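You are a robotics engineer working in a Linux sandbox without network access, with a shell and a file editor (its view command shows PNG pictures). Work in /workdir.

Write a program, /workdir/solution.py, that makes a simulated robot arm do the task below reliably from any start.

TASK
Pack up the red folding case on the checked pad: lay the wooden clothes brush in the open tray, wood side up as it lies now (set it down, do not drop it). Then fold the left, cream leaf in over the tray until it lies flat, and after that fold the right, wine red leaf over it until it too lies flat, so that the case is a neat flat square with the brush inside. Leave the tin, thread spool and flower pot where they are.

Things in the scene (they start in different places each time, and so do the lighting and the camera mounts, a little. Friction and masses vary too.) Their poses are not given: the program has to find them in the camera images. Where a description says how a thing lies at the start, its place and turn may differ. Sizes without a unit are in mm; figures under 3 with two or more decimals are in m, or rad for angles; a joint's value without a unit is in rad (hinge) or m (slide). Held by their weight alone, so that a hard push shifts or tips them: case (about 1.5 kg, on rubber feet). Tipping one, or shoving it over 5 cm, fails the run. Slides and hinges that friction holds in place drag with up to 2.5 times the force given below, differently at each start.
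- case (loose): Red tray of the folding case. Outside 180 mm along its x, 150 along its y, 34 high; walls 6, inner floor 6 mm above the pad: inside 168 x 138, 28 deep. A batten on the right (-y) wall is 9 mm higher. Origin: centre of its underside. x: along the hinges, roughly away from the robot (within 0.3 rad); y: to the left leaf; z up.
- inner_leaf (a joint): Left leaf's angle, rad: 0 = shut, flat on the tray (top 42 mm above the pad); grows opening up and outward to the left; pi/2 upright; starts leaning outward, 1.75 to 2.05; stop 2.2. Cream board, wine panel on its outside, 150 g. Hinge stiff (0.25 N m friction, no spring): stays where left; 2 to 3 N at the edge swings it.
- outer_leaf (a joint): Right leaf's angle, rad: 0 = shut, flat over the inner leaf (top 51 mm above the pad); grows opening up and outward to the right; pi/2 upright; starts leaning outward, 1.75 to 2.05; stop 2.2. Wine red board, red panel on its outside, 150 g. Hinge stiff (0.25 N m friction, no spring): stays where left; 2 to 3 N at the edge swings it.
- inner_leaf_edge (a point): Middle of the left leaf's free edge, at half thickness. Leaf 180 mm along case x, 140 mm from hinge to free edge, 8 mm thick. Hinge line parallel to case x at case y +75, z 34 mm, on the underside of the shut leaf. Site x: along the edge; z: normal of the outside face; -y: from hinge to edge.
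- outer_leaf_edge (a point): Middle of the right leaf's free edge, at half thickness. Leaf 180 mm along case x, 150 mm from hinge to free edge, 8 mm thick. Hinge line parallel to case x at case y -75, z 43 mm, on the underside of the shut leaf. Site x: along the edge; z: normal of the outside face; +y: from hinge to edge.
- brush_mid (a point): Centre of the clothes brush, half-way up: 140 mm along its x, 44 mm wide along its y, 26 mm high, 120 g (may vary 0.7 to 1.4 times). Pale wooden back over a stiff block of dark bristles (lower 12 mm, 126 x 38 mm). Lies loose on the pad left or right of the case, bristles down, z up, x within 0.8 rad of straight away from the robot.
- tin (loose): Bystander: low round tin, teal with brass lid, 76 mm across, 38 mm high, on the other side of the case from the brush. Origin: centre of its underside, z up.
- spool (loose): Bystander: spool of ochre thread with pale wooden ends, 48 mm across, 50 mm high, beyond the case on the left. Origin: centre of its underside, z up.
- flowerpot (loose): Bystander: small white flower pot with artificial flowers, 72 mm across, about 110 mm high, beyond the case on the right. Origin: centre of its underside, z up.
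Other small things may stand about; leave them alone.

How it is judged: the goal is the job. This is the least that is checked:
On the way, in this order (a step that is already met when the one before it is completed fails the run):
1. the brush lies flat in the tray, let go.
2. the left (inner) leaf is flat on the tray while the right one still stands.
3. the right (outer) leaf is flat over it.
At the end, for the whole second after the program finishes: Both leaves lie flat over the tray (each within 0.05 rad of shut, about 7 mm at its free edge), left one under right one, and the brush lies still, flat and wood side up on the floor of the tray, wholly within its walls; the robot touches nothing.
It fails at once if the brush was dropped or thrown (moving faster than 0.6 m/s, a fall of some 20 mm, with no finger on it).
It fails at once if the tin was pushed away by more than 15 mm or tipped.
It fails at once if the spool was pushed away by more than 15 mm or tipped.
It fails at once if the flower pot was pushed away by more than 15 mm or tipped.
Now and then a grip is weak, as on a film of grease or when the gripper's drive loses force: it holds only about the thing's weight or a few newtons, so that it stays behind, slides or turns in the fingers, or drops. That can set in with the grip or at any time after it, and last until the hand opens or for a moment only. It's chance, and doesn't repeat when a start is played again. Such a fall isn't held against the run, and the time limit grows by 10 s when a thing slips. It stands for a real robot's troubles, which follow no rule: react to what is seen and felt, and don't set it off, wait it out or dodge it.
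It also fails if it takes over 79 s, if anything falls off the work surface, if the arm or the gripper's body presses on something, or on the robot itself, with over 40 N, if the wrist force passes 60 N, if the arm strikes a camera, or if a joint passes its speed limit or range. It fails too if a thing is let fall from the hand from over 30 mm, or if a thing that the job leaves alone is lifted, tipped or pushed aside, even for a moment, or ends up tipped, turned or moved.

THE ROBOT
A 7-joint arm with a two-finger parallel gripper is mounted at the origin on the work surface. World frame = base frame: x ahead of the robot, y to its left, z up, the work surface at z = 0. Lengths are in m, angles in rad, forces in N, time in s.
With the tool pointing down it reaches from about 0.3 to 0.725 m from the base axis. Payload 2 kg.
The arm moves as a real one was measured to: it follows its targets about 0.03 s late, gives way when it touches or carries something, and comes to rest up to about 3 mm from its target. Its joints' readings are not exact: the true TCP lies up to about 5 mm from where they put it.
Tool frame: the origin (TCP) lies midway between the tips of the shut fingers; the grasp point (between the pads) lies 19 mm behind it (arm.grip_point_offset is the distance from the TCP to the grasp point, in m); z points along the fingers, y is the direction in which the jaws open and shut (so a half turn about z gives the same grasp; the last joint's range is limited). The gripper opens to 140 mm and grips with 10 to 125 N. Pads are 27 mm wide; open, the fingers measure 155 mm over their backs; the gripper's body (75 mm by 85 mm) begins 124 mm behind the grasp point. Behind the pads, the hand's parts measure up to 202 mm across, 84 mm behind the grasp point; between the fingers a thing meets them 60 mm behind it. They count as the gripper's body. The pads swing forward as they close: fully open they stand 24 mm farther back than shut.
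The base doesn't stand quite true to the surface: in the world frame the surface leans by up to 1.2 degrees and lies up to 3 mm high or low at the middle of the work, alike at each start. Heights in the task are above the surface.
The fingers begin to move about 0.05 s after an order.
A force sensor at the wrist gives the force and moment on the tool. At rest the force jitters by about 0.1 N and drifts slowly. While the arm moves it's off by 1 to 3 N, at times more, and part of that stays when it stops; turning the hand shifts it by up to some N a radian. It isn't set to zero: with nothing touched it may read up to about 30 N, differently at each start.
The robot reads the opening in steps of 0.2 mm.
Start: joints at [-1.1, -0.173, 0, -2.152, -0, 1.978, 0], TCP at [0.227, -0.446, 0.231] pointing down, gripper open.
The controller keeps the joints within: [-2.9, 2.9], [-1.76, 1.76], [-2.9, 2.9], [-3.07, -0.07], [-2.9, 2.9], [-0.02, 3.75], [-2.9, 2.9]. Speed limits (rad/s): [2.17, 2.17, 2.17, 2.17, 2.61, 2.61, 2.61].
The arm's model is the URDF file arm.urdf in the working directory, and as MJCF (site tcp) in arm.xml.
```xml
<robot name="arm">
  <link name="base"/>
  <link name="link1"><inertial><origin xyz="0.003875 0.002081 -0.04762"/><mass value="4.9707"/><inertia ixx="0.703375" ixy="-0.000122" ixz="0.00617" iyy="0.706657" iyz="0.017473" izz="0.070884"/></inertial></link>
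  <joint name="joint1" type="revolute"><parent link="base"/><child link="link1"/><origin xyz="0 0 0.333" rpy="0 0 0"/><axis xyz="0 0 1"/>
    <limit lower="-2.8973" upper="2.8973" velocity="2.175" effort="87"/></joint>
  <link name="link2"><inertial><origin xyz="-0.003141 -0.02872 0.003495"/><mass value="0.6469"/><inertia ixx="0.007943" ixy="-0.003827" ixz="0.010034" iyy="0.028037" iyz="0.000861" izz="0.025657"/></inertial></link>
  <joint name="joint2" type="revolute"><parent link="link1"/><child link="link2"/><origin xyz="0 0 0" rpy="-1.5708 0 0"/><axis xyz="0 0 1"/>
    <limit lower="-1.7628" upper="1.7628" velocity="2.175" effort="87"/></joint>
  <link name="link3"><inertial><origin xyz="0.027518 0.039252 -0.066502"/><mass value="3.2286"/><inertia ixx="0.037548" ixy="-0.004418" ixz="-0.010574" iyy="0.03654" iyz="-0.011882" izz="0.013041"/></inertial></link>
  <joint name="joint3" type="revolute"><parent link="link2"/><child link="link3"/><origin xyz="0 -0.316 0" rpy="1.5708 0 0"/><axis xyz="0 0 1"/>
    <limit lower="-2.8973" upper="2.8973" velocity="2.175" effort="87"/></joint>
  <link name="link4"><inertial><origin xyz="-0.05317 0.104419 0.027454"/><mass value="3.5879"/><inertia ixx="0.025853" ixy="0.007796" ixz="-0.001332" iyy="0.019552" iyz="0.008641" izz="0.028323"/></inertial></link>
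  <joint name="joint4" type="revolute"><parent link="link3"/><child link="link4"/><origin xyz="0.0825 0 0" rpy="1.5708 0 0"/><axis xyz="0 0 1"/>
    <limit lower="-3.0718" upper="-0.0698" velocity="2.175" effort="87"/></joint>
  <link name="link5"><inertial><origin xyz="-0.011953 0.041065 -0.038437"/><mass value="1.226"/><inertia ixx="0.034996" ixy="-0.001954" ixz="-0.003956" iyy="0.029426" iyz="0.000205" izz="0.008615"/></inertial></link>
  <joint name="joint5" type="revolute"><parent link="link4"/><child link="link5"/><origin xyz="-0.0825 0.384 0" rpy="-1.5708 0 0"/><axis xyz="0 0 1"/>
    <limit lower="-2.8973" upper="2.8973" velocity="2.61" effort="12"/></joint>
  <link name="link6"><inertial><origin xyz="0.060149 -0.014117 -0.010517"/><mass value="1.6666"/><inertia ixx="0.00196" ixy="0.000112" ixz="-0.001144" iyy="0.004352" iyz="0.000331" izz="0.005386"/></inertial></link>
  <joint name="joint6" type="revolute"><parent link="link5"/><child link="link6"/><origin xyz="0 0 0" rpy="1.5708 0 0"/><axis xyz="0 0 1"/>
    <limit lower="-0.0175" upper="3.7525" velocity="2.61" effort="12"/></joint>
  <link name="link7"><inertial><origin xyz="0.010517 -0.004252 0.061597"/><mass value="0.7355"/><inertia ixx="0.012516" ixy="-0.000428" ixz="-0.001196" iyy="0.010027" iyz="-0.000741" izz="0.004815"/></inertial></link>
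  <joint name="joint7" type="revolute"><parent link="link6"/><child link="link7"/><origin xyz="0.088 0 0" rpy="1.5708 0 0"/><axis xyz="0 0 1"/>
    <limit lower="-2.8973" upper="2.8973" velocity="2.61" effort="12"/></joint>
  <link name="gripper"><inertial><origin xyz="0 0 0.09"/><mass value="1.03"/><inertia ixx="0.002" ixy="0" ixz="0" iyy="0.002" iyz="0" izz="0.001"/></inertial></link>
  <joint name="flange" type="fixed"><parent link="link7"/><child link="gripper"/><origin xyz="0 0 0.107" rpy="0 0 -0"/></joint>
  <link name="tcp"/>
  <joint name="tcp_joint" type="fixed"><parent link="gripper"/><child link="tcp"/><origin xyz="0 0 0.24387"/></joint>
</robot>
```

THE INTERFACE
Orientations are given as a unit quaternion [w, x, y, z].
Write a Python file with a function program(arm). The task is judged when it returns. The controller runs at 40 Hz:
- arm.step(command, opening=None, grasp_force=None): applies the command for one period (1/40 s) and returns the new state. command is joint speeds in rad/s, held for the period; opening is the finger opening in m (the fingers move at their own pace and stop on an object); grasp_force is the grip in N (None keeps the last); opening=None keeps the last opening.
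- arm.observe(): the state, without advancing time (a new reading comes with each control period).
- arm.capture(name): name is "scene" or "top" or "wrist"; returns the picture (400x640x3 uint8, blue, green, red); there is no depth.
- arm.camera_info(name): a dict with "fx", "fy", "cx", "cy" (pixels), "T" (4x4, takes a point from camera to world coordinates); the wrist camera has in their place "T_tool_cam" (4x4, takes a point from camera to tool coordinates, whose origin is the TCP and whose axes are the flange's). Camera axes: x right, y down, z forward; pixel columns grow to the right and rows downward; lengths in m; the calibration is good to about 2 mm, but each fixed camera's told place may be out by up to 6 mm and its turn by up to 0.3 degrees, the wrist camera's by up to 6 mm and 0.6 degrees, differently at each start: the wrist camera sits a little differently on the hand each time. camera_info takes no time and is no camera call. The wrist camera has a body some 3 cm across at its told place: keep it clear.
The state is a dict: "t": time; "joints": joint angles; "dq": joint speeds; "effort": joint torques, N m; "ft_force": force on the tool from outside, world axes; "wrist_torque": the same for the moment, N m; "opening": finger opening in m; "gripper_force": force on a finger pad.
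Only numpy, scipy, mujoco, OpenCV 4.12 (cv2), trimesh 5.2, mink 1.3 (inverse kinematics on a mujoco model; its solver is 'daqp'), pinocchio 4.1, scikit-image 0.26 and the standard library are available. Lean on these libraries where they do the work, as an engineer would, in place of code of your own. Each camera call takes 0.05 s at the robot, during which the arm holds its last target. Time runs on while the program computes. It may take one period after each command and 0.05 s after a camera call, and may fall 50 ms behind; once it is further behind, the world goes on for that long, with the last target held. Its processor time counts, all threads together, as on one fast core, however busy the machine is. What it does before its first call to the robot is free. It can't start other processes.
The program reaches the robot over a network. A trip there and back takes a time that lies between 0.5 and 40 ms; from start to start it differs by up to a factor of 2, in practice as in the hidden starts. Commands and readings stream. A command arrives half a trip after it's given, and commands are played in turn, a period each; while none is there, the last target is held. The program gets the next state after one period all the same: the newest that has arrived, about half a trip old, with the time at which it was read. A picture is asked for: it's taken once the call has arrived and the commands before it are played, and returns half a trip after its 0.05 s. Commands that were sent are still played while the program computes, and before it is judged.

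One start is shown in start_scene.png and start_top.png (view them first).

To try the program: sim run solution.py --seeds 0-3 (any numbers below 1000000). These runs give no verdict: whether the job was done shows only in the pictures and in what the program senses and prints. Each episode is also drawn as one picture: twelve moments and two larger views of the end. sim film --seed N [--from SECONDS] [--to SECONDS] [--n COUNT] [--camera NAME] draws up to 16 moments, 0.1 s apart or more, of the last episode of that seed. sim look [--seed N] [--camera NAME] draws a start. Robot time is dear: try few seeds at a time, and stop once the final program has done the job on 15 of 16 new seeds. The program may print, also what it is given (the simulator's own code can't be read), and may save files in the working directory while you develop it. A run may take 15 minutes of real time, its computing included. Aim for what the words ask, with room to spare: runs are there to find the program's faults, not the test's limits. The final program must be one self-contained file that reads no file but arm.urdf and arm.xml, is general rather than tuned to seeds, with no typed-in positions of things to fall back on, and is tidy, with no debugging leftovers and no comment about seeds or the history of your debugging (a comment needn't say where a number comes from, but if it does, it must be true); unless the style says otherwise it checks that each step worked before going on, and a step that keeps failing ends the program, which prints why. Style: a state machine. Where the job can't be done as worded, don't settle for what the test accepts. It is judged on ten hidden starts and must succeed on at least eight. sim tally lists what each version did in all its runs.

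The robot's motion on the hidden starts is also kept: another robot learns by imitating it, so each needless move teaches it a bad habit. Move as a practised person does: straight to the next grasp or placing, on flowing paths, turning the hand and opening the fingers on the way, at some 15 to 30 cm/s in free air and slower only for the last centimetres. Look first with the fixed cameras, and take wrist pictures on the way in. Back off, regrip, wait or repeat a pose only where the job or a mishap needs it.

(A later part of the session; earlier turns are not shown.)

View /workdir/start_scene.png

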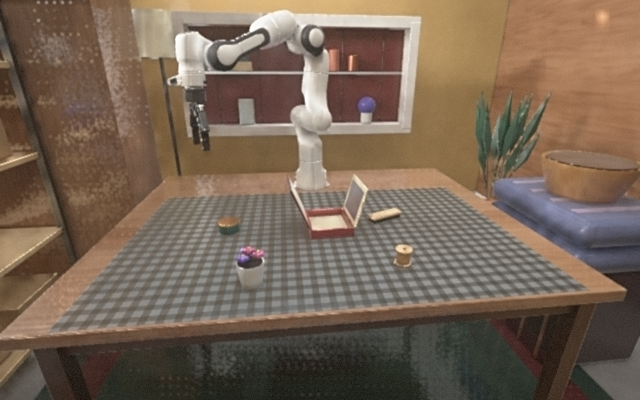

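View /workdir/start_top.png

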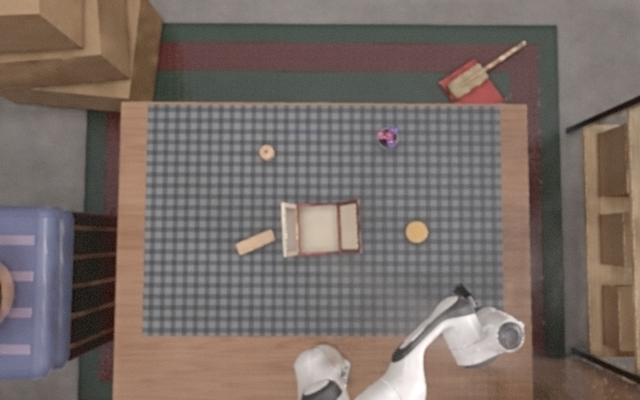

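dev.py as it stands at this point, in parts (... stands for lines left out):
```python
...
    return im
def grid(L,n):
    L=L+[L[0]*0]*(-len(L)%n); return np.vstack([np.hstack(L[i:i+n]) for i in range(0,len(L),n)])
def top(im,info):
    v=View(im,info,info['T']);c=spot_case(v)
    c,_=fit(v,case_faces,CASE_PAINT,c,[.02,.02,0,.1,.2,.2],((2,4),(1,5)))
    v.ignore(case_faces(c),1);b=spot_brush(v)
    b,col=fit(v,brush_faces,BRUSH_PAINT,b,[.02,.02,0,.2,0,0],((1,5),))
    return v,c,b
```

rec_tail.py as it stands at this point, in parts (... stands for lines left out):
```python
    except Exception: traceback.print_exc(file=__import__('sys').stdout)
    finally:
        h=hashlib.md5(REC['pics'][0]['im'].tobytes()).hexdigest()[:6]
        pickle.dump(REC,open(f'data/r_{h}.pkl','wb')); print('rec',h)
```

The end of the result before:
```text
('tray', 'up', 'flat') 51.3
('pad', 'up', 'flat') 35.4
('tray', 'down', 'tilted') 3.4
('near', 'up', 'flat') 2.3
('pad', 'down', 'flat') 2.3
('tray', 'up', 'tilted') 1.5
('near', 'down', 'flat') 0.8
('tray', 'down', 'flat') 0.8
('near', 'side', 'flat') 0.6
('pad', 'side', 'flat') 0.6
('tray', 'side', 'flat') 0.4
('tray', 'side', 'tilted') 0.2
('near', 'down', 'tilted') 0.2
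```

```bash
cd /workdir; for s in $(seq 180 339); do f=$(sim look --seed $s --camera top | awk '{print $2}'); mv $f looks/t_$s.png; done
cat > t4.py <<'E'
from dev import *
info=pickle.load(open('data/p_196384.pkl','rb'))['top_info']
L=[];R=[];B=[]
src=[(f,cv2.imread(f),info) for f in sorted(glob.glob('looks/t_*.png'))]+[(f,d['top'],d['top_info']) for f in glob.glob('data/p_*.pkl') for d in [pickle.load(open(f,'rb'))]]
for f,im,info in src:
    try: v,c,b=top(im,info)
    except TypeError: print('FAIL',f);B.append(cv2.resize(im,None,fx=2,fy=2)[240:600,380:940]);continue
    fl=spot_flowers(v);w=World(c,b,fl);g=w.grasp(MARGIN)
    R.append(np.r_[c,b,fl if fl is not None else (0,0)]);
    im=draw(v,brush_faces(b),2,draw(v,case_faces(c),2),(255,0,0))
    if fl is not None: cv2.circle(im,(2*v.project(np.r_[fl,.1])).astype(int),24,(0,255,255))
    else: print('no flowers',f)
    im=im[240:600,380:940]
    if g is None or abs(g.pose[4:6]).max()>.01:print(f,c,w.brush_in_case()[[0,1,3]],None if g is None else (g.pose[4:6],g.way_up));B.append(im)
    else:L.append(im)
R=np.array(R);print(R.min(0),R.max(0),sep='\n');np.save('starts.npy',R)
cv2.imwrite('w.png',cv2.resize(grid(B,4),None,fx=.8,fy=.8));cv2.imwrite('w2.png',cv2.resize(grid(L[75:],12),None,fx=.3,fy=.3,interpolation=cv2.INTER_AREA))
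E
OMP_NUM_THREADS=1 python t4.py
```

View /workdir/w.png

View /workdir/w2.png

```text
looks/t_138.png [0.517  0.0347 0.     0.2723 1.9665 1.9296] [-0.0476  0.2123 -0.248 ] (array([-0.12,  0.  ]), array([-0.0672,  0.2408,  1.    ]))
looks/t_174.png [ 0.5493  0.1028  0.     -0.0366  1.7703  1.9121] [-0.0327  0.1784  0.0885] (array([ 0.24, -0.06]), array([0.0091, 0.2498, 1.    ]))
looks/t_210.png [ 0.5066 -0.0275  0.      0.0813  1.7343  1.9392] [ 0.0642 -0.2046  0.011 ] (array([0.  , 0.06]), array([ 0.0203, -0.2492,  1.    ]))
looks/t_213.png [ 0.5359  0.1413  0.     -0.1019  1.8296  2.0305] [ 0.0232  0.1829 -0.9134] (array([-0.12,  0.  ]), array([0.0254, 0.2487, 1.    ]))
FAIL looks/t_214.png
looks/t_240.png [ 0.5789  0.0318  0.     -0.0451  1.8782  1.7807] [ 0.0445  0.187  -0.5644] (array([-0.24,  0.  ]), array([0.0113, 0.2497, 1.    ]))
looks/t_260.png [ 0.6464  0.0667  0.     -0.2336  1.8866  1.784 ] [-0.0971  0.1528 -0.2668] (array([-0.36,  0.  ]), array([0.0579, 0.2432, 1.    ]))
looks/t_263.png [0.6548 0.0499 0.     0.0714 1.8194 1.8347] [-0.1133  0.1591 -0.3956] (array([-0.12,  0.  ]), array([-0.0178,  0.2494,  1.    ]))
looks/t_284.png [0.6078 0.0278 0.     0.2505 1.8272 1.9466] [ 0.0315  0.1869 -0.4594] (array([-0.24,  0.  ]), array([-0.062 ,  0.2422,  1.    ]))
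data/p_588a23.pkl [ 0.5322 -0.0546  0.     -0.2855  1.7894  2.0687] [ 0.0189 -0.2058  0.3797] (array([-0.48, -0.  ]), array([-0.0704, -0.2399,  1.    ]))
data/p_196384.pkl [ 0.5898 -0.0605  0.     -0.294   1.9757  2.0566] [ 0.0141 -0.214   1.2153] (array([-0.12,  0.  ]), array([-0.0724, -0.2393,  1.    ]))
data/p_3a421a.pkl [ 0.6367 -0.0939  0.     -0.1342  1.7607  1.899 ] [-0.0531 -0.1743  0.7325] (array([-0.36,  0.  ]), array([-0.0335, -0.2478,  1.    ]))
[ 0.4303 -0.1584  0.     -0.3207  1.717   1.7506  0.327  -0.4524  0.013  -1.2629  0.      0.      0.73   -0.315 ]
[ 0.7099  0.1514  0.      0.3104  2.0358  2.0878  0.6445  0.4442  0.013   1.193   0.      0.      0.885  -0.09  ]
```

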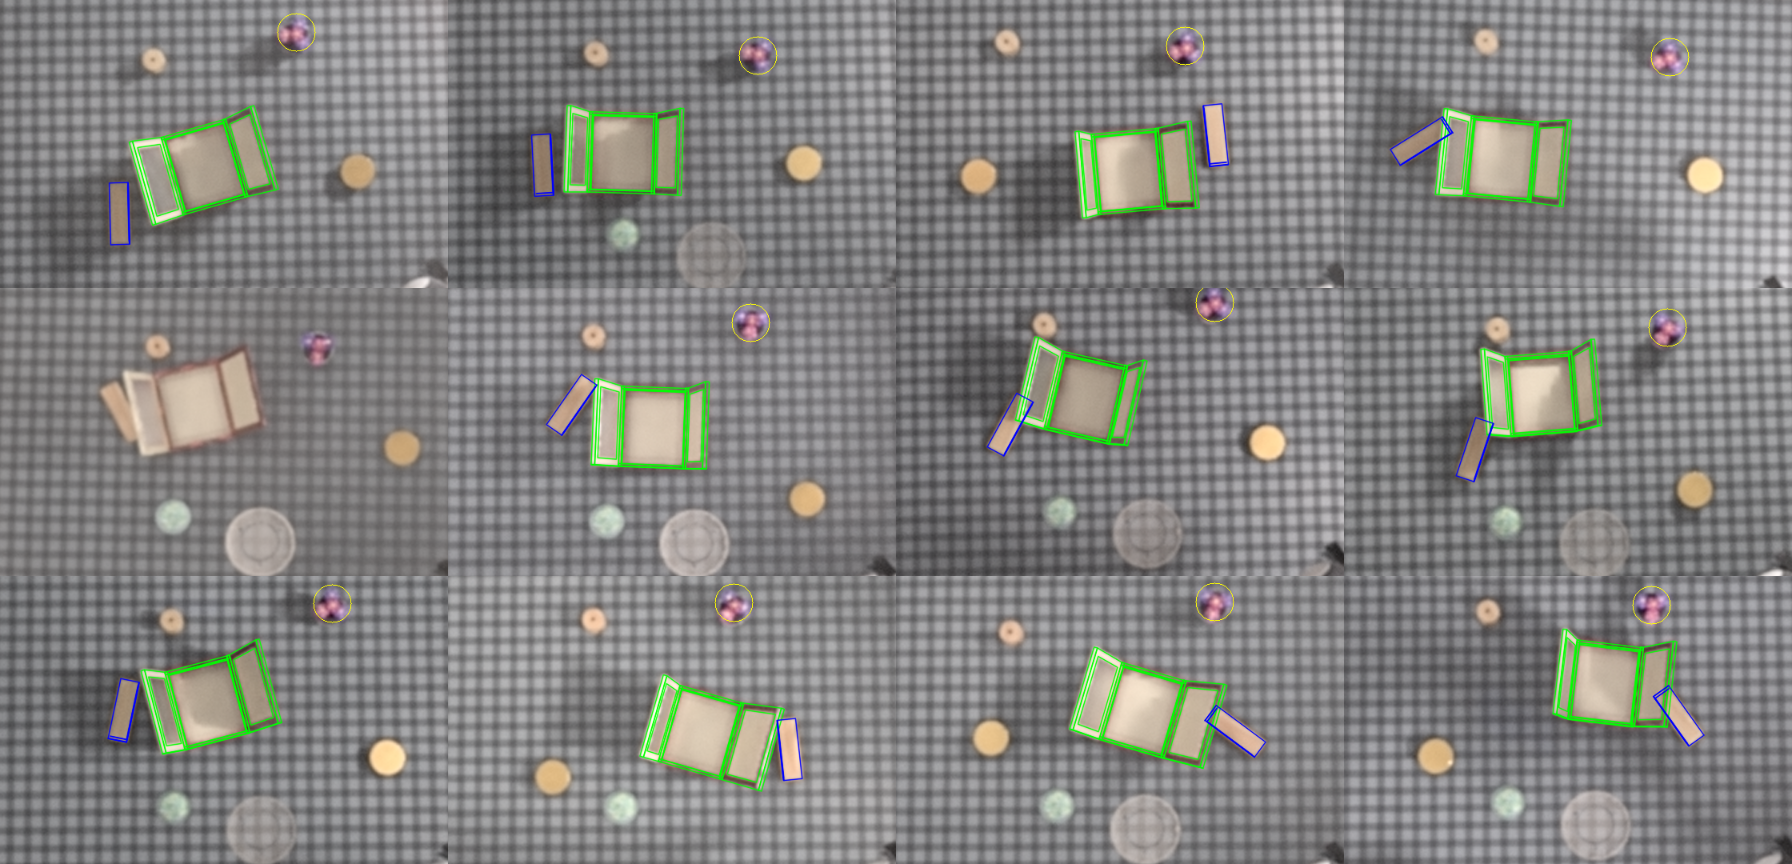

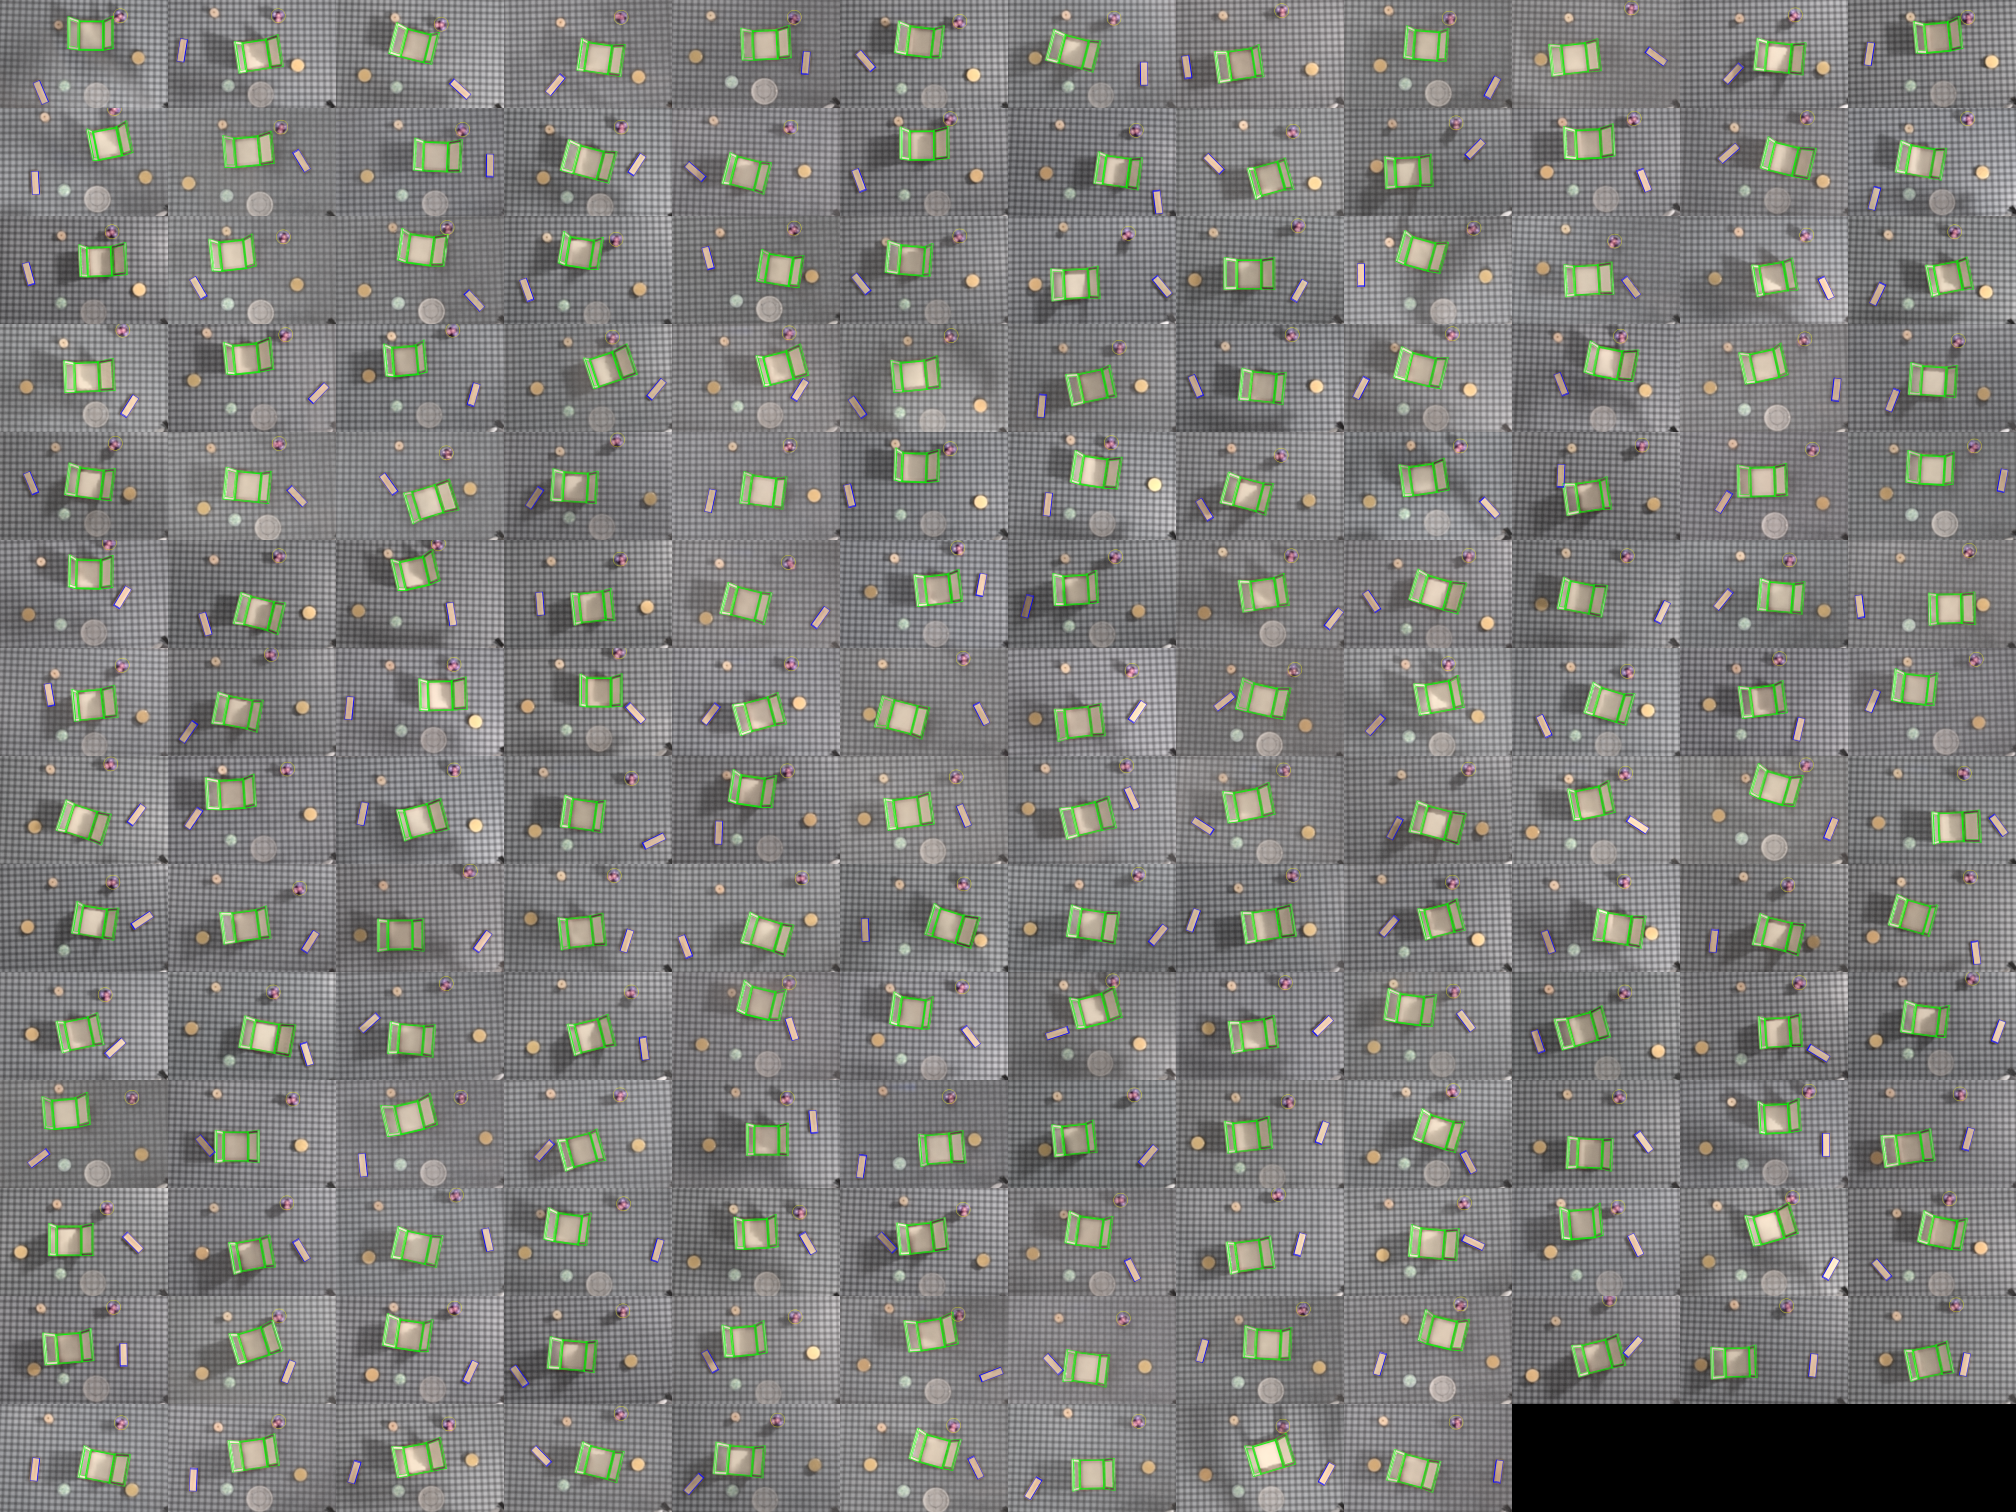

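```bash
cd /workdir; python - <<'E'
s=open('solution.py').read()
def rep(a,b):
    global s
    assert s.count(a)==1,(s.count(a),a); s=s.replace(a,b)
def between(a,b,new):
    global s
    i=s.index(a);j=s.index(b,i) if b else len(s);s=s[:i]+new+s[j:]
rep("from dataclasses import","from copy import copy\nfrom dataclasses import")
between("DT = 1 / 40","# ---------------------------------------------------------------- geometry",'''DT = 1 / 40
FAST = 0.26                 # m/s in free air
FOLD = 0.16                 # m/s while a leaf is swung
NEAR = 0.07                 # m/s for the last centimetres
LOOK = 0.06                 # m/s when a wrist picture is taken
TOUCH = 0.03                # m/s while feeling for a contact
ACCELERATION = 0.8          # m/s^2
GRIP_FORCE = 40.0           # N
KNOCK_FORCE = 22.0          # N: a move that meets this has hit something
MARGIN = 0.012              # room kept between the hand and the things
REACH = 0.685               # shoulder to wrist, with the elbow still well bent
LOOK_HEIGHT = 0.13          # of the TCP, for the wrist pictures on the way in
OVERVIEW_HEIGHT = 0.24      # of the TCP, clear of both leaves
ATTEMPTS = 4                # visits to one state before the program gives up
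APPROACH_OPENING, GRIP_OPENING, RELEASE_OPENING = 0.068, 0.020, 0.062
BRUSH_WIDTH, BRUSH_HEIGHT, TRAY_FLOOR = 0.044, 0.026, 0.006
LEAF_THICKNESS, FINGER_THICKNESS, FINGER_WIDTH = 0.008, 0.0075, 0.027


''')
between("def case_faces(case):","def brush_faces",'''def leaf_faces(case):
    return np.concatenate([apply(leaf.frame(case), faces) for leaf, faces in zip(LEAVES, LEAF_FACES)])


def case_faces(case):
    return np.concatenate([apply(frame(*case[:4]), TRAY_FACES), leaf_faces(case)])


''')
rep("CASE_PAINT = [1] + [2] * 16 + [3] * 6 + [4, 5] + [6] * 6 + [7, 8]   # which faces share a colour",
"# Faces that share a colour share a number.\nLID_PANEL = 8\nCASE_PAINT = [1] + [2] * 16 + [3] * 6 + [4, 5] + [6] * 6 + [7, LID_PANEL]")
between("    def ignore(self","    def plan_view",'''    def without(self, faces, border):
        """The same view with the given faces, and a border of pixels round them, masked out."""
        view = copy(self)
        view.clear = self.clear.copy()
        for quad in self.project(faces).round().astype(np.int32):
            cv2.fillConvexPoly(view.clear, quad, 0)
            cv2.polylines(view.clear, [quad], True, 0, 2 * border)
        return view

''')
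between("def spot_brush(view):","def spot_flowers",'''def spot_brush(view, case):
    """Rough pose of a wood-coloured bar of the brush's size; None if there is none."""
    view = view.without(case_faces(case)[1:], 1)
    tint, clear = (view.plan_view(layer, BRUSH_HEIGHT) for layer in (view.tint, view.clear))
    warmth = (tint[..., 1] + 0.5 * tint[..., 0]) / np.clip(10 * tint[..., 2], 150, 400)
    # Wood is told from the ground it lies on: the grey pad, or the tray's cream floor.
    in_tray = (abs((MAP - case[:2]) @ frame(*case[:4])[:2, :2]) < (0.09, 0.075)).all(2)
    wood = np.zeros_like(warmth)
    for ground in (in_tray, ~in_tray):
        sample = warmth[ground & IN_REACH & (clear > 0.5)]
        if sample.size:
            wood[ground] = np.clip((warmth[ground] - np.percentile(sample, 35) - 0.03) / 0.05, 0, 1)

    def score_map(yaw):
        bar = rectangle(0.070, 0.022, yaw, 19)
        around = rectangle(0.086, 0.038, yaw, 19) - rectangle(0.076, 0.028, yaw, 19)
        return (cv2.filter2D((2 * wood - 1) * clear, -1, bar)
                - 2 * cv2.filter2D(wood * clear, -1, around)) / bar.sum()

    score, x, y, yaw = best_match(score_map, np.arange(-np.pi / 2, np.pi / 2, np.pi / 20))
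    return np.array([x, y, case[2] + BRUSH_HEIGHT / 2, yaw, 0.0, 0.0]) if score > 0.25 else None


''')
rep('''def fit(view, faces_of''','''@dataclass
class Fit:
    params: np.ndarray
    colours: np.ndarray     # by paint number; 0 is the background
    gain: float             # how much of the picture the model explains

    def shows_wood(self):
        red, yellow, bright = self.colours[WOOD]
        return red + yellow > max(25.0, min(1.15 * bright, 55.0))


def fit(view, faces_of''')
rep('''    The colours are taken from the picture.
    Returns the parameters and the colours, the background's first.
''','''    The colours are taken from the picture.
''')
rep('''    return params, colours
''','''    unexplained = [np.linalg.norm(e[clear], axis=1).sum() for e in (seen - colours[0], error)]
    return Fit(params, colours, (unexplained[0] - unexplained[1]) * shrink ** 2)
''')
rep("-0.024])","-0.026])")
rep('''        speeds[k] = min(speeds[k], np.sqrt(speeds[k + 1] ** 2 + 2 * ACCELERATION * ds[k]))
''','''        braking = min(ACCELERATION, 0.15 + 4 * speeds[k + 1])     # eases off, or the arm overshoots
        speeds[k] = min(speeds[k], np.sqrt(speeds[k + 1] ** 2 + 2 * braking * ds[k]))
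''')
rep('''    def force(self, count=2):
        return np.mean(list(self.forces)[-count:], axis=0)
''','''    def force(self, count=2):
        """Mean of the newest wrist force readings."""
        return np.mean(list(self.forces)[-count:], axis=0)

    def jolt(self):
        """How much harder the hand is pushed up than it was a moment ago."""
        return self.force()[2] - np.median([force[2] for force in list(self.forces)[-12:-2]])
''')
rep('''        view.ignore(apply(hand @ FLIP, finger_faces(self.state["opening"])))
        return view, hand
''','''        return view.without(apply(hand @ FLIP, finger_faces(self.state["opening"])), 2), hand
''')
rep('''    def nearest_leaf(self):''','''    def overhang(self):
        """How far the brush reaches beyond the inside of the tray's walls; negative if within."""
        x, y, _, yaw = self.brush_in_case()[:4]
        return np.max(abs(apply(frame(x, y, 0, yaw), BRUSH_POINTS)[:, :2]) - (0.084, 0.069))

    def rest_brush(self):
        """Set the brush's height and slope to how it must lie there: on the pad, floor or rim."""
        x, y, _, yaw = self.brush_in_case()[:4]
        along = np.linspace(-0.062, 0.062, 63)
        px, py = abs(apply(frame(x, y, 0, yaw), along[:, None] * (1, 0, 0)))[:, :2].T
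        ground = np.select([(px < 0.084) & (py < 0.069), (px < 0.09) & (py < 0.075)], [TRAY_FLOOR, 0.034])
        height, slope = min(((ground - slope * along).max(), slope) for slope in np.arange(-10, 11) * 0.05)
        self.brush[2] = self.case[2] + height + BRUSH_HEIGHT / 2
        self.brush[4] = -np.arctan(slope)

    def nearest_leaf(self):''')
between("    def grasp(self, margin):","    def placing",'''    def outward(self, leaf):
        return frame(*self.case[:4])[:3, 1] * leaf.side

    def grasp(self, margin=MARGIN):
        """The most upright grasp across the brush's middle that has room, or None.

        Beside a leaning leaf the hand tilts away from it, mainly about the axis of its jaws.
        """
        solids, brush = self.solids(), frame(*self.brush)
        outward = self.outward(self.nearest_leaf())
        on_pad = abs(self.brush_in_case()[1]) > 0.075
        if not on_pad:      # between the leaves: come in straight, and make do with less room
            outward, margin = -outward, margin / 3
        away = -np.sign(outward @ brush[:3, 1])
        tilts = product(np.arange(-4, 5) * 0.12, (0, 0.06, 0.12))
        for pitch, roll in sorted(tilts, key=lambda tilt: abs(tilt[0]) + 4.5 * tilt[1]):
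            pitch -= self.brush[4]
            depth = 0.013 - 0.011 * abs(pitch) - 0.025 * roll   # keeps the tips' corners off the ground
            hand = brush @ frame(z=0.006, pitch=pitch, roll=away * roll) @ frame(z=-depth)
            pose = np.r_[pose_of(hand), APPROACH_OPENING]
            load = np.linalg.inv(hand) @ brush
            if clearance(solids, pose) < margin:
                continue
            for slope in (0.0, 0.25, 0.5):
                stance = Stance(pose, UP + slope * outward)
                column = [stance.at_height(pose[2] + rise) for rise in np.arange(0.02, 0.23, 0.02)]
                ends = column[-1], self.placing(load, search=False).at_height(0.2)
                if (wrist_distance(ends).max() < REACH + 0.012 and clearance(solids, column) >= margin
                        and clearance(solids, column[1:], load) >= 0.7 * margin):
                    return stance
        return None

    def angle_for_grasp(self, leaf):
        """The widest angle of the leaf at which the brush beside it can be grasped, or None."""
        for angle in np.arange(self.case[leaf.index] - 0.1, 1.42, -0.07):
            trial = World(self.case.copy(), self.brush, self.flowers)
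            trial.case[leaf.index] = angle
            if trial.grasp(MARGIN + 0.004):
                return angle
        return None

''')
rep('''        margin = min(1.5 * MARGIN, clearance''','''        if np.linalg.norm(goal.pose[:2] - start.at_height(goal.pose[2])[:2]) < 0.025:
            return [Leg(goal.pose)]
        margin = min(1.5 * MARGIN, clearance''')
between("    def stroke(self","# ---------------------------------------------------------------- the job",'''    def stroke(self, leaf, end_angle, gap=0.018):
        """Hand poses that swing a leaf inward with the shut fingers, starting a gap away from it."""
        start_angle, overlap = self.case[leaf.index], 0.024
        # Vectors in the plane of the swing are (outward, up) from the hinge.
        up_fingers = np.array([np.sin(leaf.lean), np.cos(leaf.lean)])
        across_fingers = np.array([up_fingers[1], -up_fingers[0]])

        def tip(angle):
            """The TCP while the fingers' side bears on the leaf's edge, or their tip on its face."""
            to_edge, normal = np.array([[-np.cos(angle), np.sin(angle)], [np.sin(angle), np.cos(angle)]])
            edge = leaf.length * to_edge + LEAF_THICKNESS * normal
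            corner = edge - overlap * (up_fingers if angle > np.pi / 2 + leaf.lean else to_edge)
            return corner + FINGER_THICKNESS * np.sign(across_fingers @ normal) * across_fingers

        lead_in = across_fingers if start_angle > 1.3 else np.array([0.0, 1.0])
        angles = np.linspace(start_angle, end_angle, int(abs(start_angle - end_angle) / 0.15) + 2)
        tips = [tip(start_angle) + gap * lead_in] + [tip(angle) for angle in angles[1:]]
        for pitch in -np.arange(0, 0.45, 0.04):     # lean towards the base if the leaf is far away
            lift = -FINGER_WIDTH / 2 * np.sin(pitch)
            poses = [np.r_[pose_of(frame(*self.case[:4]) @ frame(
                0.15 * pitch, leaf.side * (0.075 + out), leaf.hinge + up + lift,
                pitch=pitch, roll=-leaf.side * leaf.lean)), 0.0] for out, up in tips]
            if wrist_distance(shifted(poses[0], 0.07 * UP))[0] < REACH:
                break
        return poses


''')
rep('''            corner = edge - overlap * (up_fingers if angle > np.pi / 2 + leaf.lean else to_edge)
            return corner + FINGER_THICKNESS * np.sign(across_fingers @ normal) * across_fingers
''','''            inward = edge - overlap * (up_fingers if angle > np.pi / 2 + leaf.lean else to_edge)
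            heel = 2 * FINGER_THICKNESS * max(0.0, -across_fingers @ normal)    # the far corner may lead
            return inward + FINGER_THICKNESS * across_fingers + heel * normal
''')
between("class Job:",None,'''class Job:
    """The state machine: each state does one step, checks it and returns the next state."""

    def __init__(self, arm):
        self.robot = Robot(arm)
        self.world = None
        self.surveyed = False   # whether case and brush are still only as the top camera saw them
        self.grasp = None       # stance at the brush
        self.load = None        # frame of the held brush in the hand's frame
        self.folding = None     # the leaf being folded
        self.way_up = UP        # how the hand gets out of where it is

    def run(self):
        visits, state = Counter(), self.survey
        while state:
            visits[state] += 1
            if visits[state] > ATTEMPTS:
                raise Failure(f"the step '{state.__name__}' keeps failing")
            try:
                state = state()
            except Mishap as mishap:
                print(f"{self.robot.state['t']:.1f} s, {state.__name__}: {mishap}.")
                state = self.after_mishap()

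    def after_mishap(self):
        if self.world is None:
            return self.survey
        if self.folding:
            return self.inspect_leaf
        if self.load is not None and not self.brush_lost():
            return self.carry
        return self.find_brush

    def here(self):
        return Stance(self.robot.pose, self.way_up)

    def brush_lost(self):
        return self.robot.state["opening"] < BRUSH_WIDTH - 0.009

    def go_to_overview(self):
        """Take the hand to high above the tray."""
        x, y, _, yaw = self.world.case[:4]
        pose = np.array([x, y, OVERVIEW_HEIGHT, yaw, 0, 0, self.robot.pose[6]])
        self.robot.follow(self.world.route(self.here(), Stance(pose, 0 * UP)))
        self.way_up = UP

    def measure_case(self, view, slack):
        """Refine the case in a wrist view; slack is how far off it may be."""
        spread = (slack, slack, 0, 5 * slack, 8 * slack, 8 * slack)
        self.world.case = fit(view, case_faces, CASE_PAINT, self.world.case, spread, ((6, 4), (4, 3))).params

    def measure_brush(self, view, height_slack=0.0):
        """Refine the lying brush in a wrist view."""
        world = self.world
        brush = fit(view.without(leaf_faces(world.case), 12), brush_faces, BRUSH_PAINT, world.brush,
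                    (0.03, 0.03, height_slack, 0.2, 0, 0), ((6, 4), (3, 3), (2, 3)), world.case)
        if not brush.shows_wood():
            raise Mishap("the brush is not where it was expected")
        world.brush = brush.params

    # ---- states

    def survey(self):
        """Find the things with the fixed cameras."""
        view = self.robot.fixed_view("top")
        case, flowers = spot_case(view), spot_flowers(view)
        if case is None:
            raise Mishap("the case is not in sight")
        case = fit(view, case_faces, CASE_PAINT, case, (0.02, 0.02, 0, 0.1, 0.2, 0.2), ((2, 4), (1, 5))).params
        brush = spot_brush(view, case)
        self.surveyed = brush is not None
        if brush is None:       # a leaf can hide it from above
            view = self.robot.fixed_view("scene")
            brush = spot_brush(view, case)
        if brush is None:
            raise Mishap("the brush is not in sight")
        brush = fit(view.without(case_faces(case), 1), brush_faces, BRUSH_PAINT, brush,
                    (0.02, 0.02, 0, 0.2, 0, 0), ((1, 5),)).params
        self.world = World(case, brush, flowers)
        self.robot.calibrate_wrist_camera()
        return self.approach

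    def approach(self):
        """Go to above the brush, and measure it with the wrist camera."""
        robot, world = self.robot, self.world
        grasp = world.grasp()
        if grasp is None:
            return self.raise_leaf
        above = Stance(grasp.at_height(LOOK_HEIGHT), grasp.way_up)
        robot.follow(world.route(self.here(), above), LOOK)
        self.way_up = grasp.way_up
        view, _ = robot.wrist_view()
        expected, surveyed, self.surveyed = world.brush, self.surveyed, False
        self.measure_brush(view, 0.01)
        # Height is judged from apparent size only, so it is weighed against what was expected.
        world.brush[2] = expected[2] + np.clip(0.8 * (world.brush[2] - expected[2]), -0.003, 0.007)
        correction = frame(*world.brush) @ np.linalg.inv(frame(*expected))
        if surveyed:    # what the top camera got wrong about the brush, it got wrong about the case too
            world.case[:4] = pose_of(correction @ frame(*world.case[:4]))[:4]
        pose = np.r_[pose_of(correction @ frame(*grasp.pose[:6])), APPROACH_OPENING]
        if clearance(world.solids(), pose) < 2 * MARGIN and world.overhang() > 0.06:
            self.measure_case(view.without(brush_faces(world.brush), 4), 0.004)
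            if clearance(world.solids(), pose) < MARGIN / 2:
                raise Mishap("the leaf leaves too little room for this grasp")
        self.grasp = Stance(pose, grasp.way_up)
        return self.pick

    def raise_leaf(self):
        """Push a leaf that leans over the brush towards upright, to make room for the hand."""
        robot, world = self.robot, self.world
        leaf = world.nearest_leaf()
        angle = world.angle_for_grasp(leaf) if abs(world.brush_in_case()[1]) > 0.075 else None
        if angle is None:
            raise Failure("there is no room to grasp the brush")
        stroke, outward = world.stroke(leaf, angle, 0.028), world.outward(leaf)
        self.way_up, leave = UP, self.here()
        legs = world.route(leave, Stance(stroke[0], UP + np.tan(leaf.lean) * outward))
        robot.follow(legs + [Leg(pose, FOLD) for pose in stroke[1:]])
        robot.follow([Leg(shifted(stroke[-1], 0.04 * outward + 0.01 * UP))], LOOK)
        world.case[leaf.index] = angle
        return self.approach

    def pick(self):
        """Go down round the brush and close on it."""
        robot, grasp = self.robot, self.grasp
        over = shifted(grasp.pose, 0.022 * UP)
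        legs = [Leg(shifted(over, 0.03 * grasp.way_up)), Leg(over), Leg(grasp.pose, NEAR)]
        if robot.follow(legs, until=lambda: robot.jolt() > 8.0):
            robot.halt()
            if robot.hand()[2, 3] - grasp.pose[2] > 0.010:
                raise Mishap("the fingers came down on something")
            robot.follow([Leg(shifted(robot.pose, 0.007 * UP), NEAR)])      # off the ground again
        firm = robot.work_fingers(GRIP_OPENING, lambda state: state["opening"] < BRUSH_WIDTH + 0.004
                                  and state["gripper_force"] > GRIP_FORCE / 2, 20)
        if not firm or self.brush_lost():
            raise Mishap("the fingers did not get a firm hold of the brush")
        x, _, z, _, pitch, roll = pose_of(np.linalg.inv(frame(*robot.pose[:6])) @ frame(*self.world.brush))
        self.load = frame(x, 0, z, 0, pitch, roll / 2)      # the pads centre it, and may square it
        return self.carry

    def carry(self):
        """Take the brush to above the tray; measure the tray, and how the brush sits in the hand."""
        robot, world = self.robot, self.world
        above = Stance(world.placing(self.load).at_height(LOOK_HEIGHT), UP)
        if robot.follow(world.route(self.here(), above, self.load), LOOK, self.brush_lost):
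            robot.brake()
            raise Mishap("the brush slipped from the fingers")
        self.way_up = UP
        view, hand = robot.wrist_view()

        def held_faces(pose):
            return apply(hand, brush_faces(pose))

        held = fit(view, held_faces, BRUSH_PAINT, pose_of(self.load),
                   (0.02, 0.003, 0.01, 0, 0.3, 0), ((10, 6), (6, 4), (4, 3)), world.case)
        self.measure_case(view.without(held_faces(held.params), 6), 0.01)
        if held.shows_wood():
            # The hand makes up for so much turning in the fingers; the floor presses out the rest.
            held.params[4] = np.clip(held.params[4], -0.55, 0.55)
            self.load = frame(*held.params)
        return self.place

    def place(self):
        """Lower the brush until it bears on the tray's floor, let go, and see that it lies well."""
        robot, world = self.robot, self.world
        goal, free = world.placing(self.load).pose, robot.force(30)[2]

        def height():
            return robot.hand()[2, 3] - goal[2]

        def stop():
            pressed = robot.force()[2] - free
            return (self.brush_lost() or pressed > 15.0
                    or height() < 0.008 and (robot.jolt() > 4.0 or pressed > 8.0))

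        stopped = robot.follow([Leg(shifted(goal, 0.05 * UP)), Leg(shifted(goal, 0.006 * UP), FAST, 0.002),
                                Leg(shifted(goal, -0.018 * UP), TOUCH)], until=stop)
        if self.brush_lost():
            robot.brake()
            raise Mishap("the brush slipped from the fingers")
        robot.halt()
        if not stopped or height() > 0.008:
            raise Mishap("the brush did not come to rest on the floor of the tray")
        robot.work_fingers(RELEASE_OPENING, lambda state: state["opening"] > RELEASE_OPENING - 0.008)
        view, hand = robot.wrist_view()
        world.brush, self.load = np.r_[pose_of(hand @ self.load)[:4], 0, 0], None
        world.rest_brush()
        self.measure_brush(view)
        if world.overhang() > 0:
            raise Mishap("the brush does not lie within the tray")
        return self.fold_left

    def find_brush(self):
        """After a mishap: let go, rise, and see where the brush is now."""
        robot, world = self.robot, self.world
        self.load, self.surveyed = None, False
        robot.work_fingers(APPROACH_OPENING, lambda state: state["opening"] > APPROACH_OPENING - 0.004)
        robot.follow([Leg(self.here().at_height(LOOK_HEIGHT))])
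        for camera in ("wrist", "scene", "overview", "top"):
            if camera == "overview":
                self.go_to_overview()
            close = camera in ("wrist", "overview")
            view = robot.wrist_view()[0] if close else robot.fixed_view(camera)
            if close and np.linalg.norm(robot.pose[:2] - world.case[:2]) < 0.2:
                self.measure_case(view, 0.01)
            brush = spot_brush(view, world.case)
            if brush is not None:
                break
        else:
            raise Failure("the brush is nowhere to be seen wood side up")
        world.brush = brush
        world.rest_brush()
        if close:
            self.measure_brush(view)
            world.rest_brush()
        # Right against a wall it is left alone only if the fingers could not get round it anyway.
        if world.overhang() < -0.002 and close or world.overhang() < 0.004 and world.grasp() is None:
            return self.fold_left
        return self.approach

    def fold(self, leaf):
        """Swing a leaf down until it stops, and check that it stopped lying flat."""
        robot, world = self.robot, self.world
        self.folding = leaf
        stroke, flat = world.stroke(leaf, 0.07), world.stroke(leaf, 0.0)[-1]
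        way_up = UP + np.tan(leaf.lean) * world.outward(leaf)
        legs = world.route(self.here(), Stance(stroke[0], way_up))
        legs += [Leg(pose, FOLD) for pose in stroke[1:]] + [Leg(shifted(flat, -0.012 * UP), TOUCH)]
        self.way_up = way_up

        def height():
            return robot.hand()[2, 3] - flat[2]

        def bears():
            return robot.pose[6] < 0.001 and height() < 0.03 and robot.force()[2] - robot.force(40)[2] > 7.0

        stopped = robot.follow(legs, until=bears)
        robot.halt()
        if not stopped or abs(height()) > 0.008:
            raise Mishap(f"the {leaf.name} leaf did not stop lying flat")
        world.case[leaf.index] = 0.0

    def fold_left(self):
        self.fold(INNER)
        return self.fold_right

    def fold_right(self):
        self.fold(OUTER)
        return self.withdraw

    def inspect_leaf(self):
        """After a mishap: rise, and see at what angle the leaf being folded stands now."""
        world, leaf = self.world, self.folding
        self.go_to_overview()
        view, _ = self.robot.wrist_view()

        def fit_from(angle):
            guess = world.case.copy()
            guess[leaf.index] = angle
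            return fit(view, case_faces, CASE_PAINT, guess, (0.01, 0.01, 0, 0.05, 0.15, 0.15), ((8, 5), (4, 4)))

        best = max(map(fit_from, np.arange(0.1, 2.2, 0.25)), key=lambda result: result.gain)
        world.case = best.params
        world.case[leaf.index] = max(world.case[leaf.index], 0.2)
        return self.fold_left if leaf is INNER else self.fold_right

    def withdraw(self):
        """Lift the hand clear, and see that the right leaf's red panel covers the case."""
        robot = self.robot
        robot.follow([Leg(self.here().at_height(robot.pose[2] + 0.07))])
        view, _ = robot.wrist_view()
        shut = fit(view, case_faces, CASE_PAINT, self.world.case, (0.01, 0.01, 0, 0.05, 0, 0), ((8, 3),))
        red, yellow, _ = shut.colours[LID_PANEL]
        if red < max(25.0, yellow):
            raise Mishap("the case does not look shut")
        return None


def program(arm):
    try:
        Job(arm).run()
        print("The brush is packed and the case is shut.")
    except Failure as reason:
        print(f"Stopped: {reason}.")
''')
s=s.replace('''        self.way_up, leave = UP, self.here()
        legs = world.route(leave, Stance(stroke[0], UP + np.tan(leaf.lean) * outward))
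''','''        legs = world.route(self.here(), Stance(stroke[0], UP + np.tan(leaf.lean) * outward))
        self.way_up = UP
''')
open('solution.py','w').write(s)

s=open('dev.py').read()
s=s[:s.index('def top(')]+'''def top(im,info):
    v=View(im,info,info['T']);c=spot_case(v)
    c=fit(v,case_faces,CASE_PAINT,c,[.02,.02,0,.1,.2,.2],((2,4),(1,5))).params
    b=spot_brush(v,c)
    b=fit(v.without(case_faces(c),1),brush_faces,BRUSH_PAINT,b,[.02,.02,0,.2,0,0],((1,5),)).params
    return v,c,b
'''
open('dev.py','w').write(s)
s=open('rec_tail.py').read()
s=s.replace('r[0]','r.params').replace('r[1][:9]','r.colours[:9]')
s+='''
def _trace(name):
    f=getattr(Job,name)
    def g(self,*a):
        t0=self.robot.state['t']
        try: return f(self,*a)
        finally:
            w=self.world;z=self.robot.hand()[2,3];note=''
            if name=='approach' and self.grasp: note=f'tilt {self.grasp.pose[4:6].round(2)} z {w.brush[2]*1e3-13:.1f}'
            if name=='carry' and self.load is not None: note=f'load {pose_of(self.load).round(3)}'
            if name=='place': note=f'in case {w.brush_in_case().round(3)} overhang {w.overhang():.3f} touch {(z-REC.get("goal",0))*1e3:.1f}'
            if name=='find_brush': note=f'in case {w.brush_in_case().round(3)}'
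            if name.startswith('fold_'): note=f'seat {(z-w.stroke(self.folding,0.)[-1][2])*1e3:.1f} pitch {self.robot.pose[4]:.2f}'
            if name=='carry' and self.load is not None: REC['goal']=w.placing(self.load).pose[2]
            REC.setdefault('log',[]).append((name,t0,note))
            if note: print(f'  {t0:.1f} {name} {note}')
            if name=='withdraw': self.robot.fixed_view('scene')
    g.__name__=name; setattr(Job,name,g)
np.set_printoptions(suppress=True)
for _n in 'survey approach raise_leaf pick carry place find_brush fold_left fold_right inspect_leaf withdraw'.split(): _trace(_n)
'''
open('rec_tail.py','w').write(s)
E
OMP_NUM_THREADS=1 python t4.py
cat > t8.py <<'E'
from dev import *
import solution as S
# margins of the brush detector, and convergence of the in-hand fit from wrong guesses
info=pickle.load(open('data/p_196384.pkl','rb'))['top_info'];bm=S.best_match;last=[]
def spy(f,y):
    r=bm(f,y);last.append((r,f,y));return r
S.best_match=spy;out=[]
for f in sorted(glob.glob('looks/t_*.png'))[::2]:
    v=View(cv2.imread(f),info,info['T']);c=spot_case(v);cs=last[-1][0][0];c=fit(v,case_faces,CASE_PAINT,c,[.02,.02,0,.1,.2,.2],((2,4),(1,5))).params
    spot_brush(v,c);r,fn,y=last[-1];far=np.linalg.norm(MAP-r[1:3],axis=2)>.12
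    out.append((cs,r[0],bm(lambda a:fn(a)*far,y)[0]))
out=np.array(out);print('case',np.sort(out[:,0])[:3],'brush',np.sort(out[:,1])[:5],'false',np.sort(out[:,2])[-5:])
for h in('196384','a72854'):
    R=pickle.load(open(f'data/r_{h}.pkl','rb'));f=R['fits'][3];p=R['pics'][f['pic']];case=R['fits'][4]['p']
    hand=fk(.5*(p['before']['joints']+p['after']['joints']))@FLIP;v=View(p['im'],p['info'],f['T']);v.clear=f['clear'].astype(np.float32)
    for d in[(0,0,0),(0,.015,0),(.015,0,0),(-.015,.01,0),(0,0,.3),(0,0,-.3),(0,.01,.6),(0,.01,-.6)]:
        g=f['p']+(d[0],0,d[1],0,d[2],0);r=fit(v,lambda q:apply(hand,brush_faces(q)),BRUSH_PAINT,g,(.02,.003,.01,0,.3,0),((10,6),(6,4),(4,3)),case);print(d,r.params-f['p'],r.shows_wood())
E
OMP_NUM_THREADS=1 python t8.py
```

```text
looks/t_138.png [0.517  0.0347 0.     0.2723 1.9665 1.9296] [-0.0476  0.2123 -0.248 ] (array([-0.12,  0.  ]), array([-0.0672,  0.2408,  1.    ]))
looks/t_174.png [ 0.5493  0.1028  0.     -0.0366  1.7703  1.9121] [-0.0327  0.1784  0.0885] (array([ 0.24, -0.06]), array([0.0091, 0.2498, 1.    ]))
looks/t_210.png [ 0.5066 -0.0275  0.      0.0813  1.7343  1.9392] [ 0.0642 -0.2046  0.0106] (array([0.  , 0.06]), array([ 0.0203, -0.2492,  1.    ]))
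looks/t_213.png [ 0.5359  0.1413  0.     -0.1019  1.8296  2.0305] [ 0.0232  0.1829 -0.9134] (array([-0.12,  0.  ]), array([0.0254, 0.2487, 1.    ]))
FAIL looks/t_214.png
looks/t_240.png [ 0.5789  0.0318  0.     -0.0451  1.8782  1.7807] [ 0.0445  0.187  -0.5644] (array([-0.24,  0.  ]), array([0.0113, 0.2497, 1.    ]))
looks/t_260.png [ 0.6464  0.0667  0.     -0.2336  1.8866  1.784 ] [-0.097   0.1527 -0.2655] (array([-0.36,  0.  ]), array([0.0579, 0.2432, 1.    ]))
looks/t_263.png [0.6548 0.0499 0.     0.0714 1.8194 1.8347] [-0.1133  0.1591 -0.3956] (array([-0.12,  0.  ]), array([-0.0178,  0.2494,  1.    ]))
looks/t_284.png [0.6078 0.0278 0.     0.2505 1.8272 1.9466] [ 0.0315  0.1869 -0.4594] (array([-0.24,  0.  ]), array([-0.062 ,  0.2422,  1.    ]))
data/p_588a23.pkl [ 0.5322 -0.0546  0.     -0.2855  1.7894  2.0687] [ 0.0189 -0.2058  0.3797] (array([-0.48, -0.  ]), array([-0.0704, -0.2399,  1.    ]))
data/p_196384.pkl [ 0.5898 -0.0605  0.     -0.294   1.9757  2.0566] [ 0.0141 -0.214   1.2153] (array([-0.12,  0.  ]), array([-0.0724, -0.2393,  1.    ]))
data/p_3a421a.pkl [ 0.6367 -0.0939  0.     -0.1342  1.7607  1.899 ] [-0.0531 -0.1743  0.7325] (array([-0.36,  0.  ]), array([-0.0335, -0.2478,  1.    ]))
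[ 0.4303 -0.1584  0.     -0.3207  1.717   1.7506  0.327  -0.4524  0.013  -1.2629  0.      0.      0.73   -0.315 ]
[ 0.7099  0.1514  0.      0.3104  2.0358  2.0878  0.6445  0.4442  0.013   1.193   0.      0.      0.885  -0.09  ]
case [14.7316 14.8851 14.9348] brush [0.1274 0.5989 0.6488 0.6815 0.7148] false [0.2764 0.2775 0.2867 0.2975 0.3322]
(0, 0, 0) [-0.001  -0.0001  0.0013  0.      0.019   0.    ] True
(0, 0.015, 0) [-0.0009 -0.0002  0.0022  0.      0.0323  0.    ] True
(0.015, 0, 0) [-0.0005 -0.0004  0.0024  0.      0.0289  0.    ] True
(-0.015, 0.01, 0) [-0.001  -0.0004  0.0032  0.      0.0414  0.    ] True
(0, 0, 0.3) [-0.0011 -0.      0.0016  0.      0.0226  0.    ] True
(0, 0, -0.3) [-0.0007 -0.0001  0.0012  0.      0.0053  0.    ] True
(0, 0.01, 0.6) [-0.0009 -0.0005  0.004   0.      0.0406  0.    ] True
(0, 0.01, -0.6) [-0.001  -0.0003  0.002   0.      0.0195  0.    ] True
(0, 0, 0) [-0.0001  0.      0.0003  0.      0.0169  0.    ] True
(0, 0.015, 0) [-0.0003 -0.0002  0.0035  0.      0.0537  0.    ] True
(0.015, 0, 0) [ 0.0003  0.0001 -0.0004  0.      0.0027  0.    ] True
(-0.015, 0.01, 0) [ 0.0001 -0.0001  0.0018  0.      0.0329  0.    ] True
(0, 0, 0.3) [ 0.0001 -0.      0.0002  0.      0.0118  0.    ] True
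(0, 0, -0.3) [ 0.0008  0.0002 -0.0009  0.     -0.0016  0.    ] True
(0, 0.01, 0.6) [-0.0008 -0.0002  0.0036  0.      0.0547  0.    ] True
(0, 0.01, -0.6) [ 0.0024  0.0008 -0.0088  0.     -0.0954  0.    ] True
```

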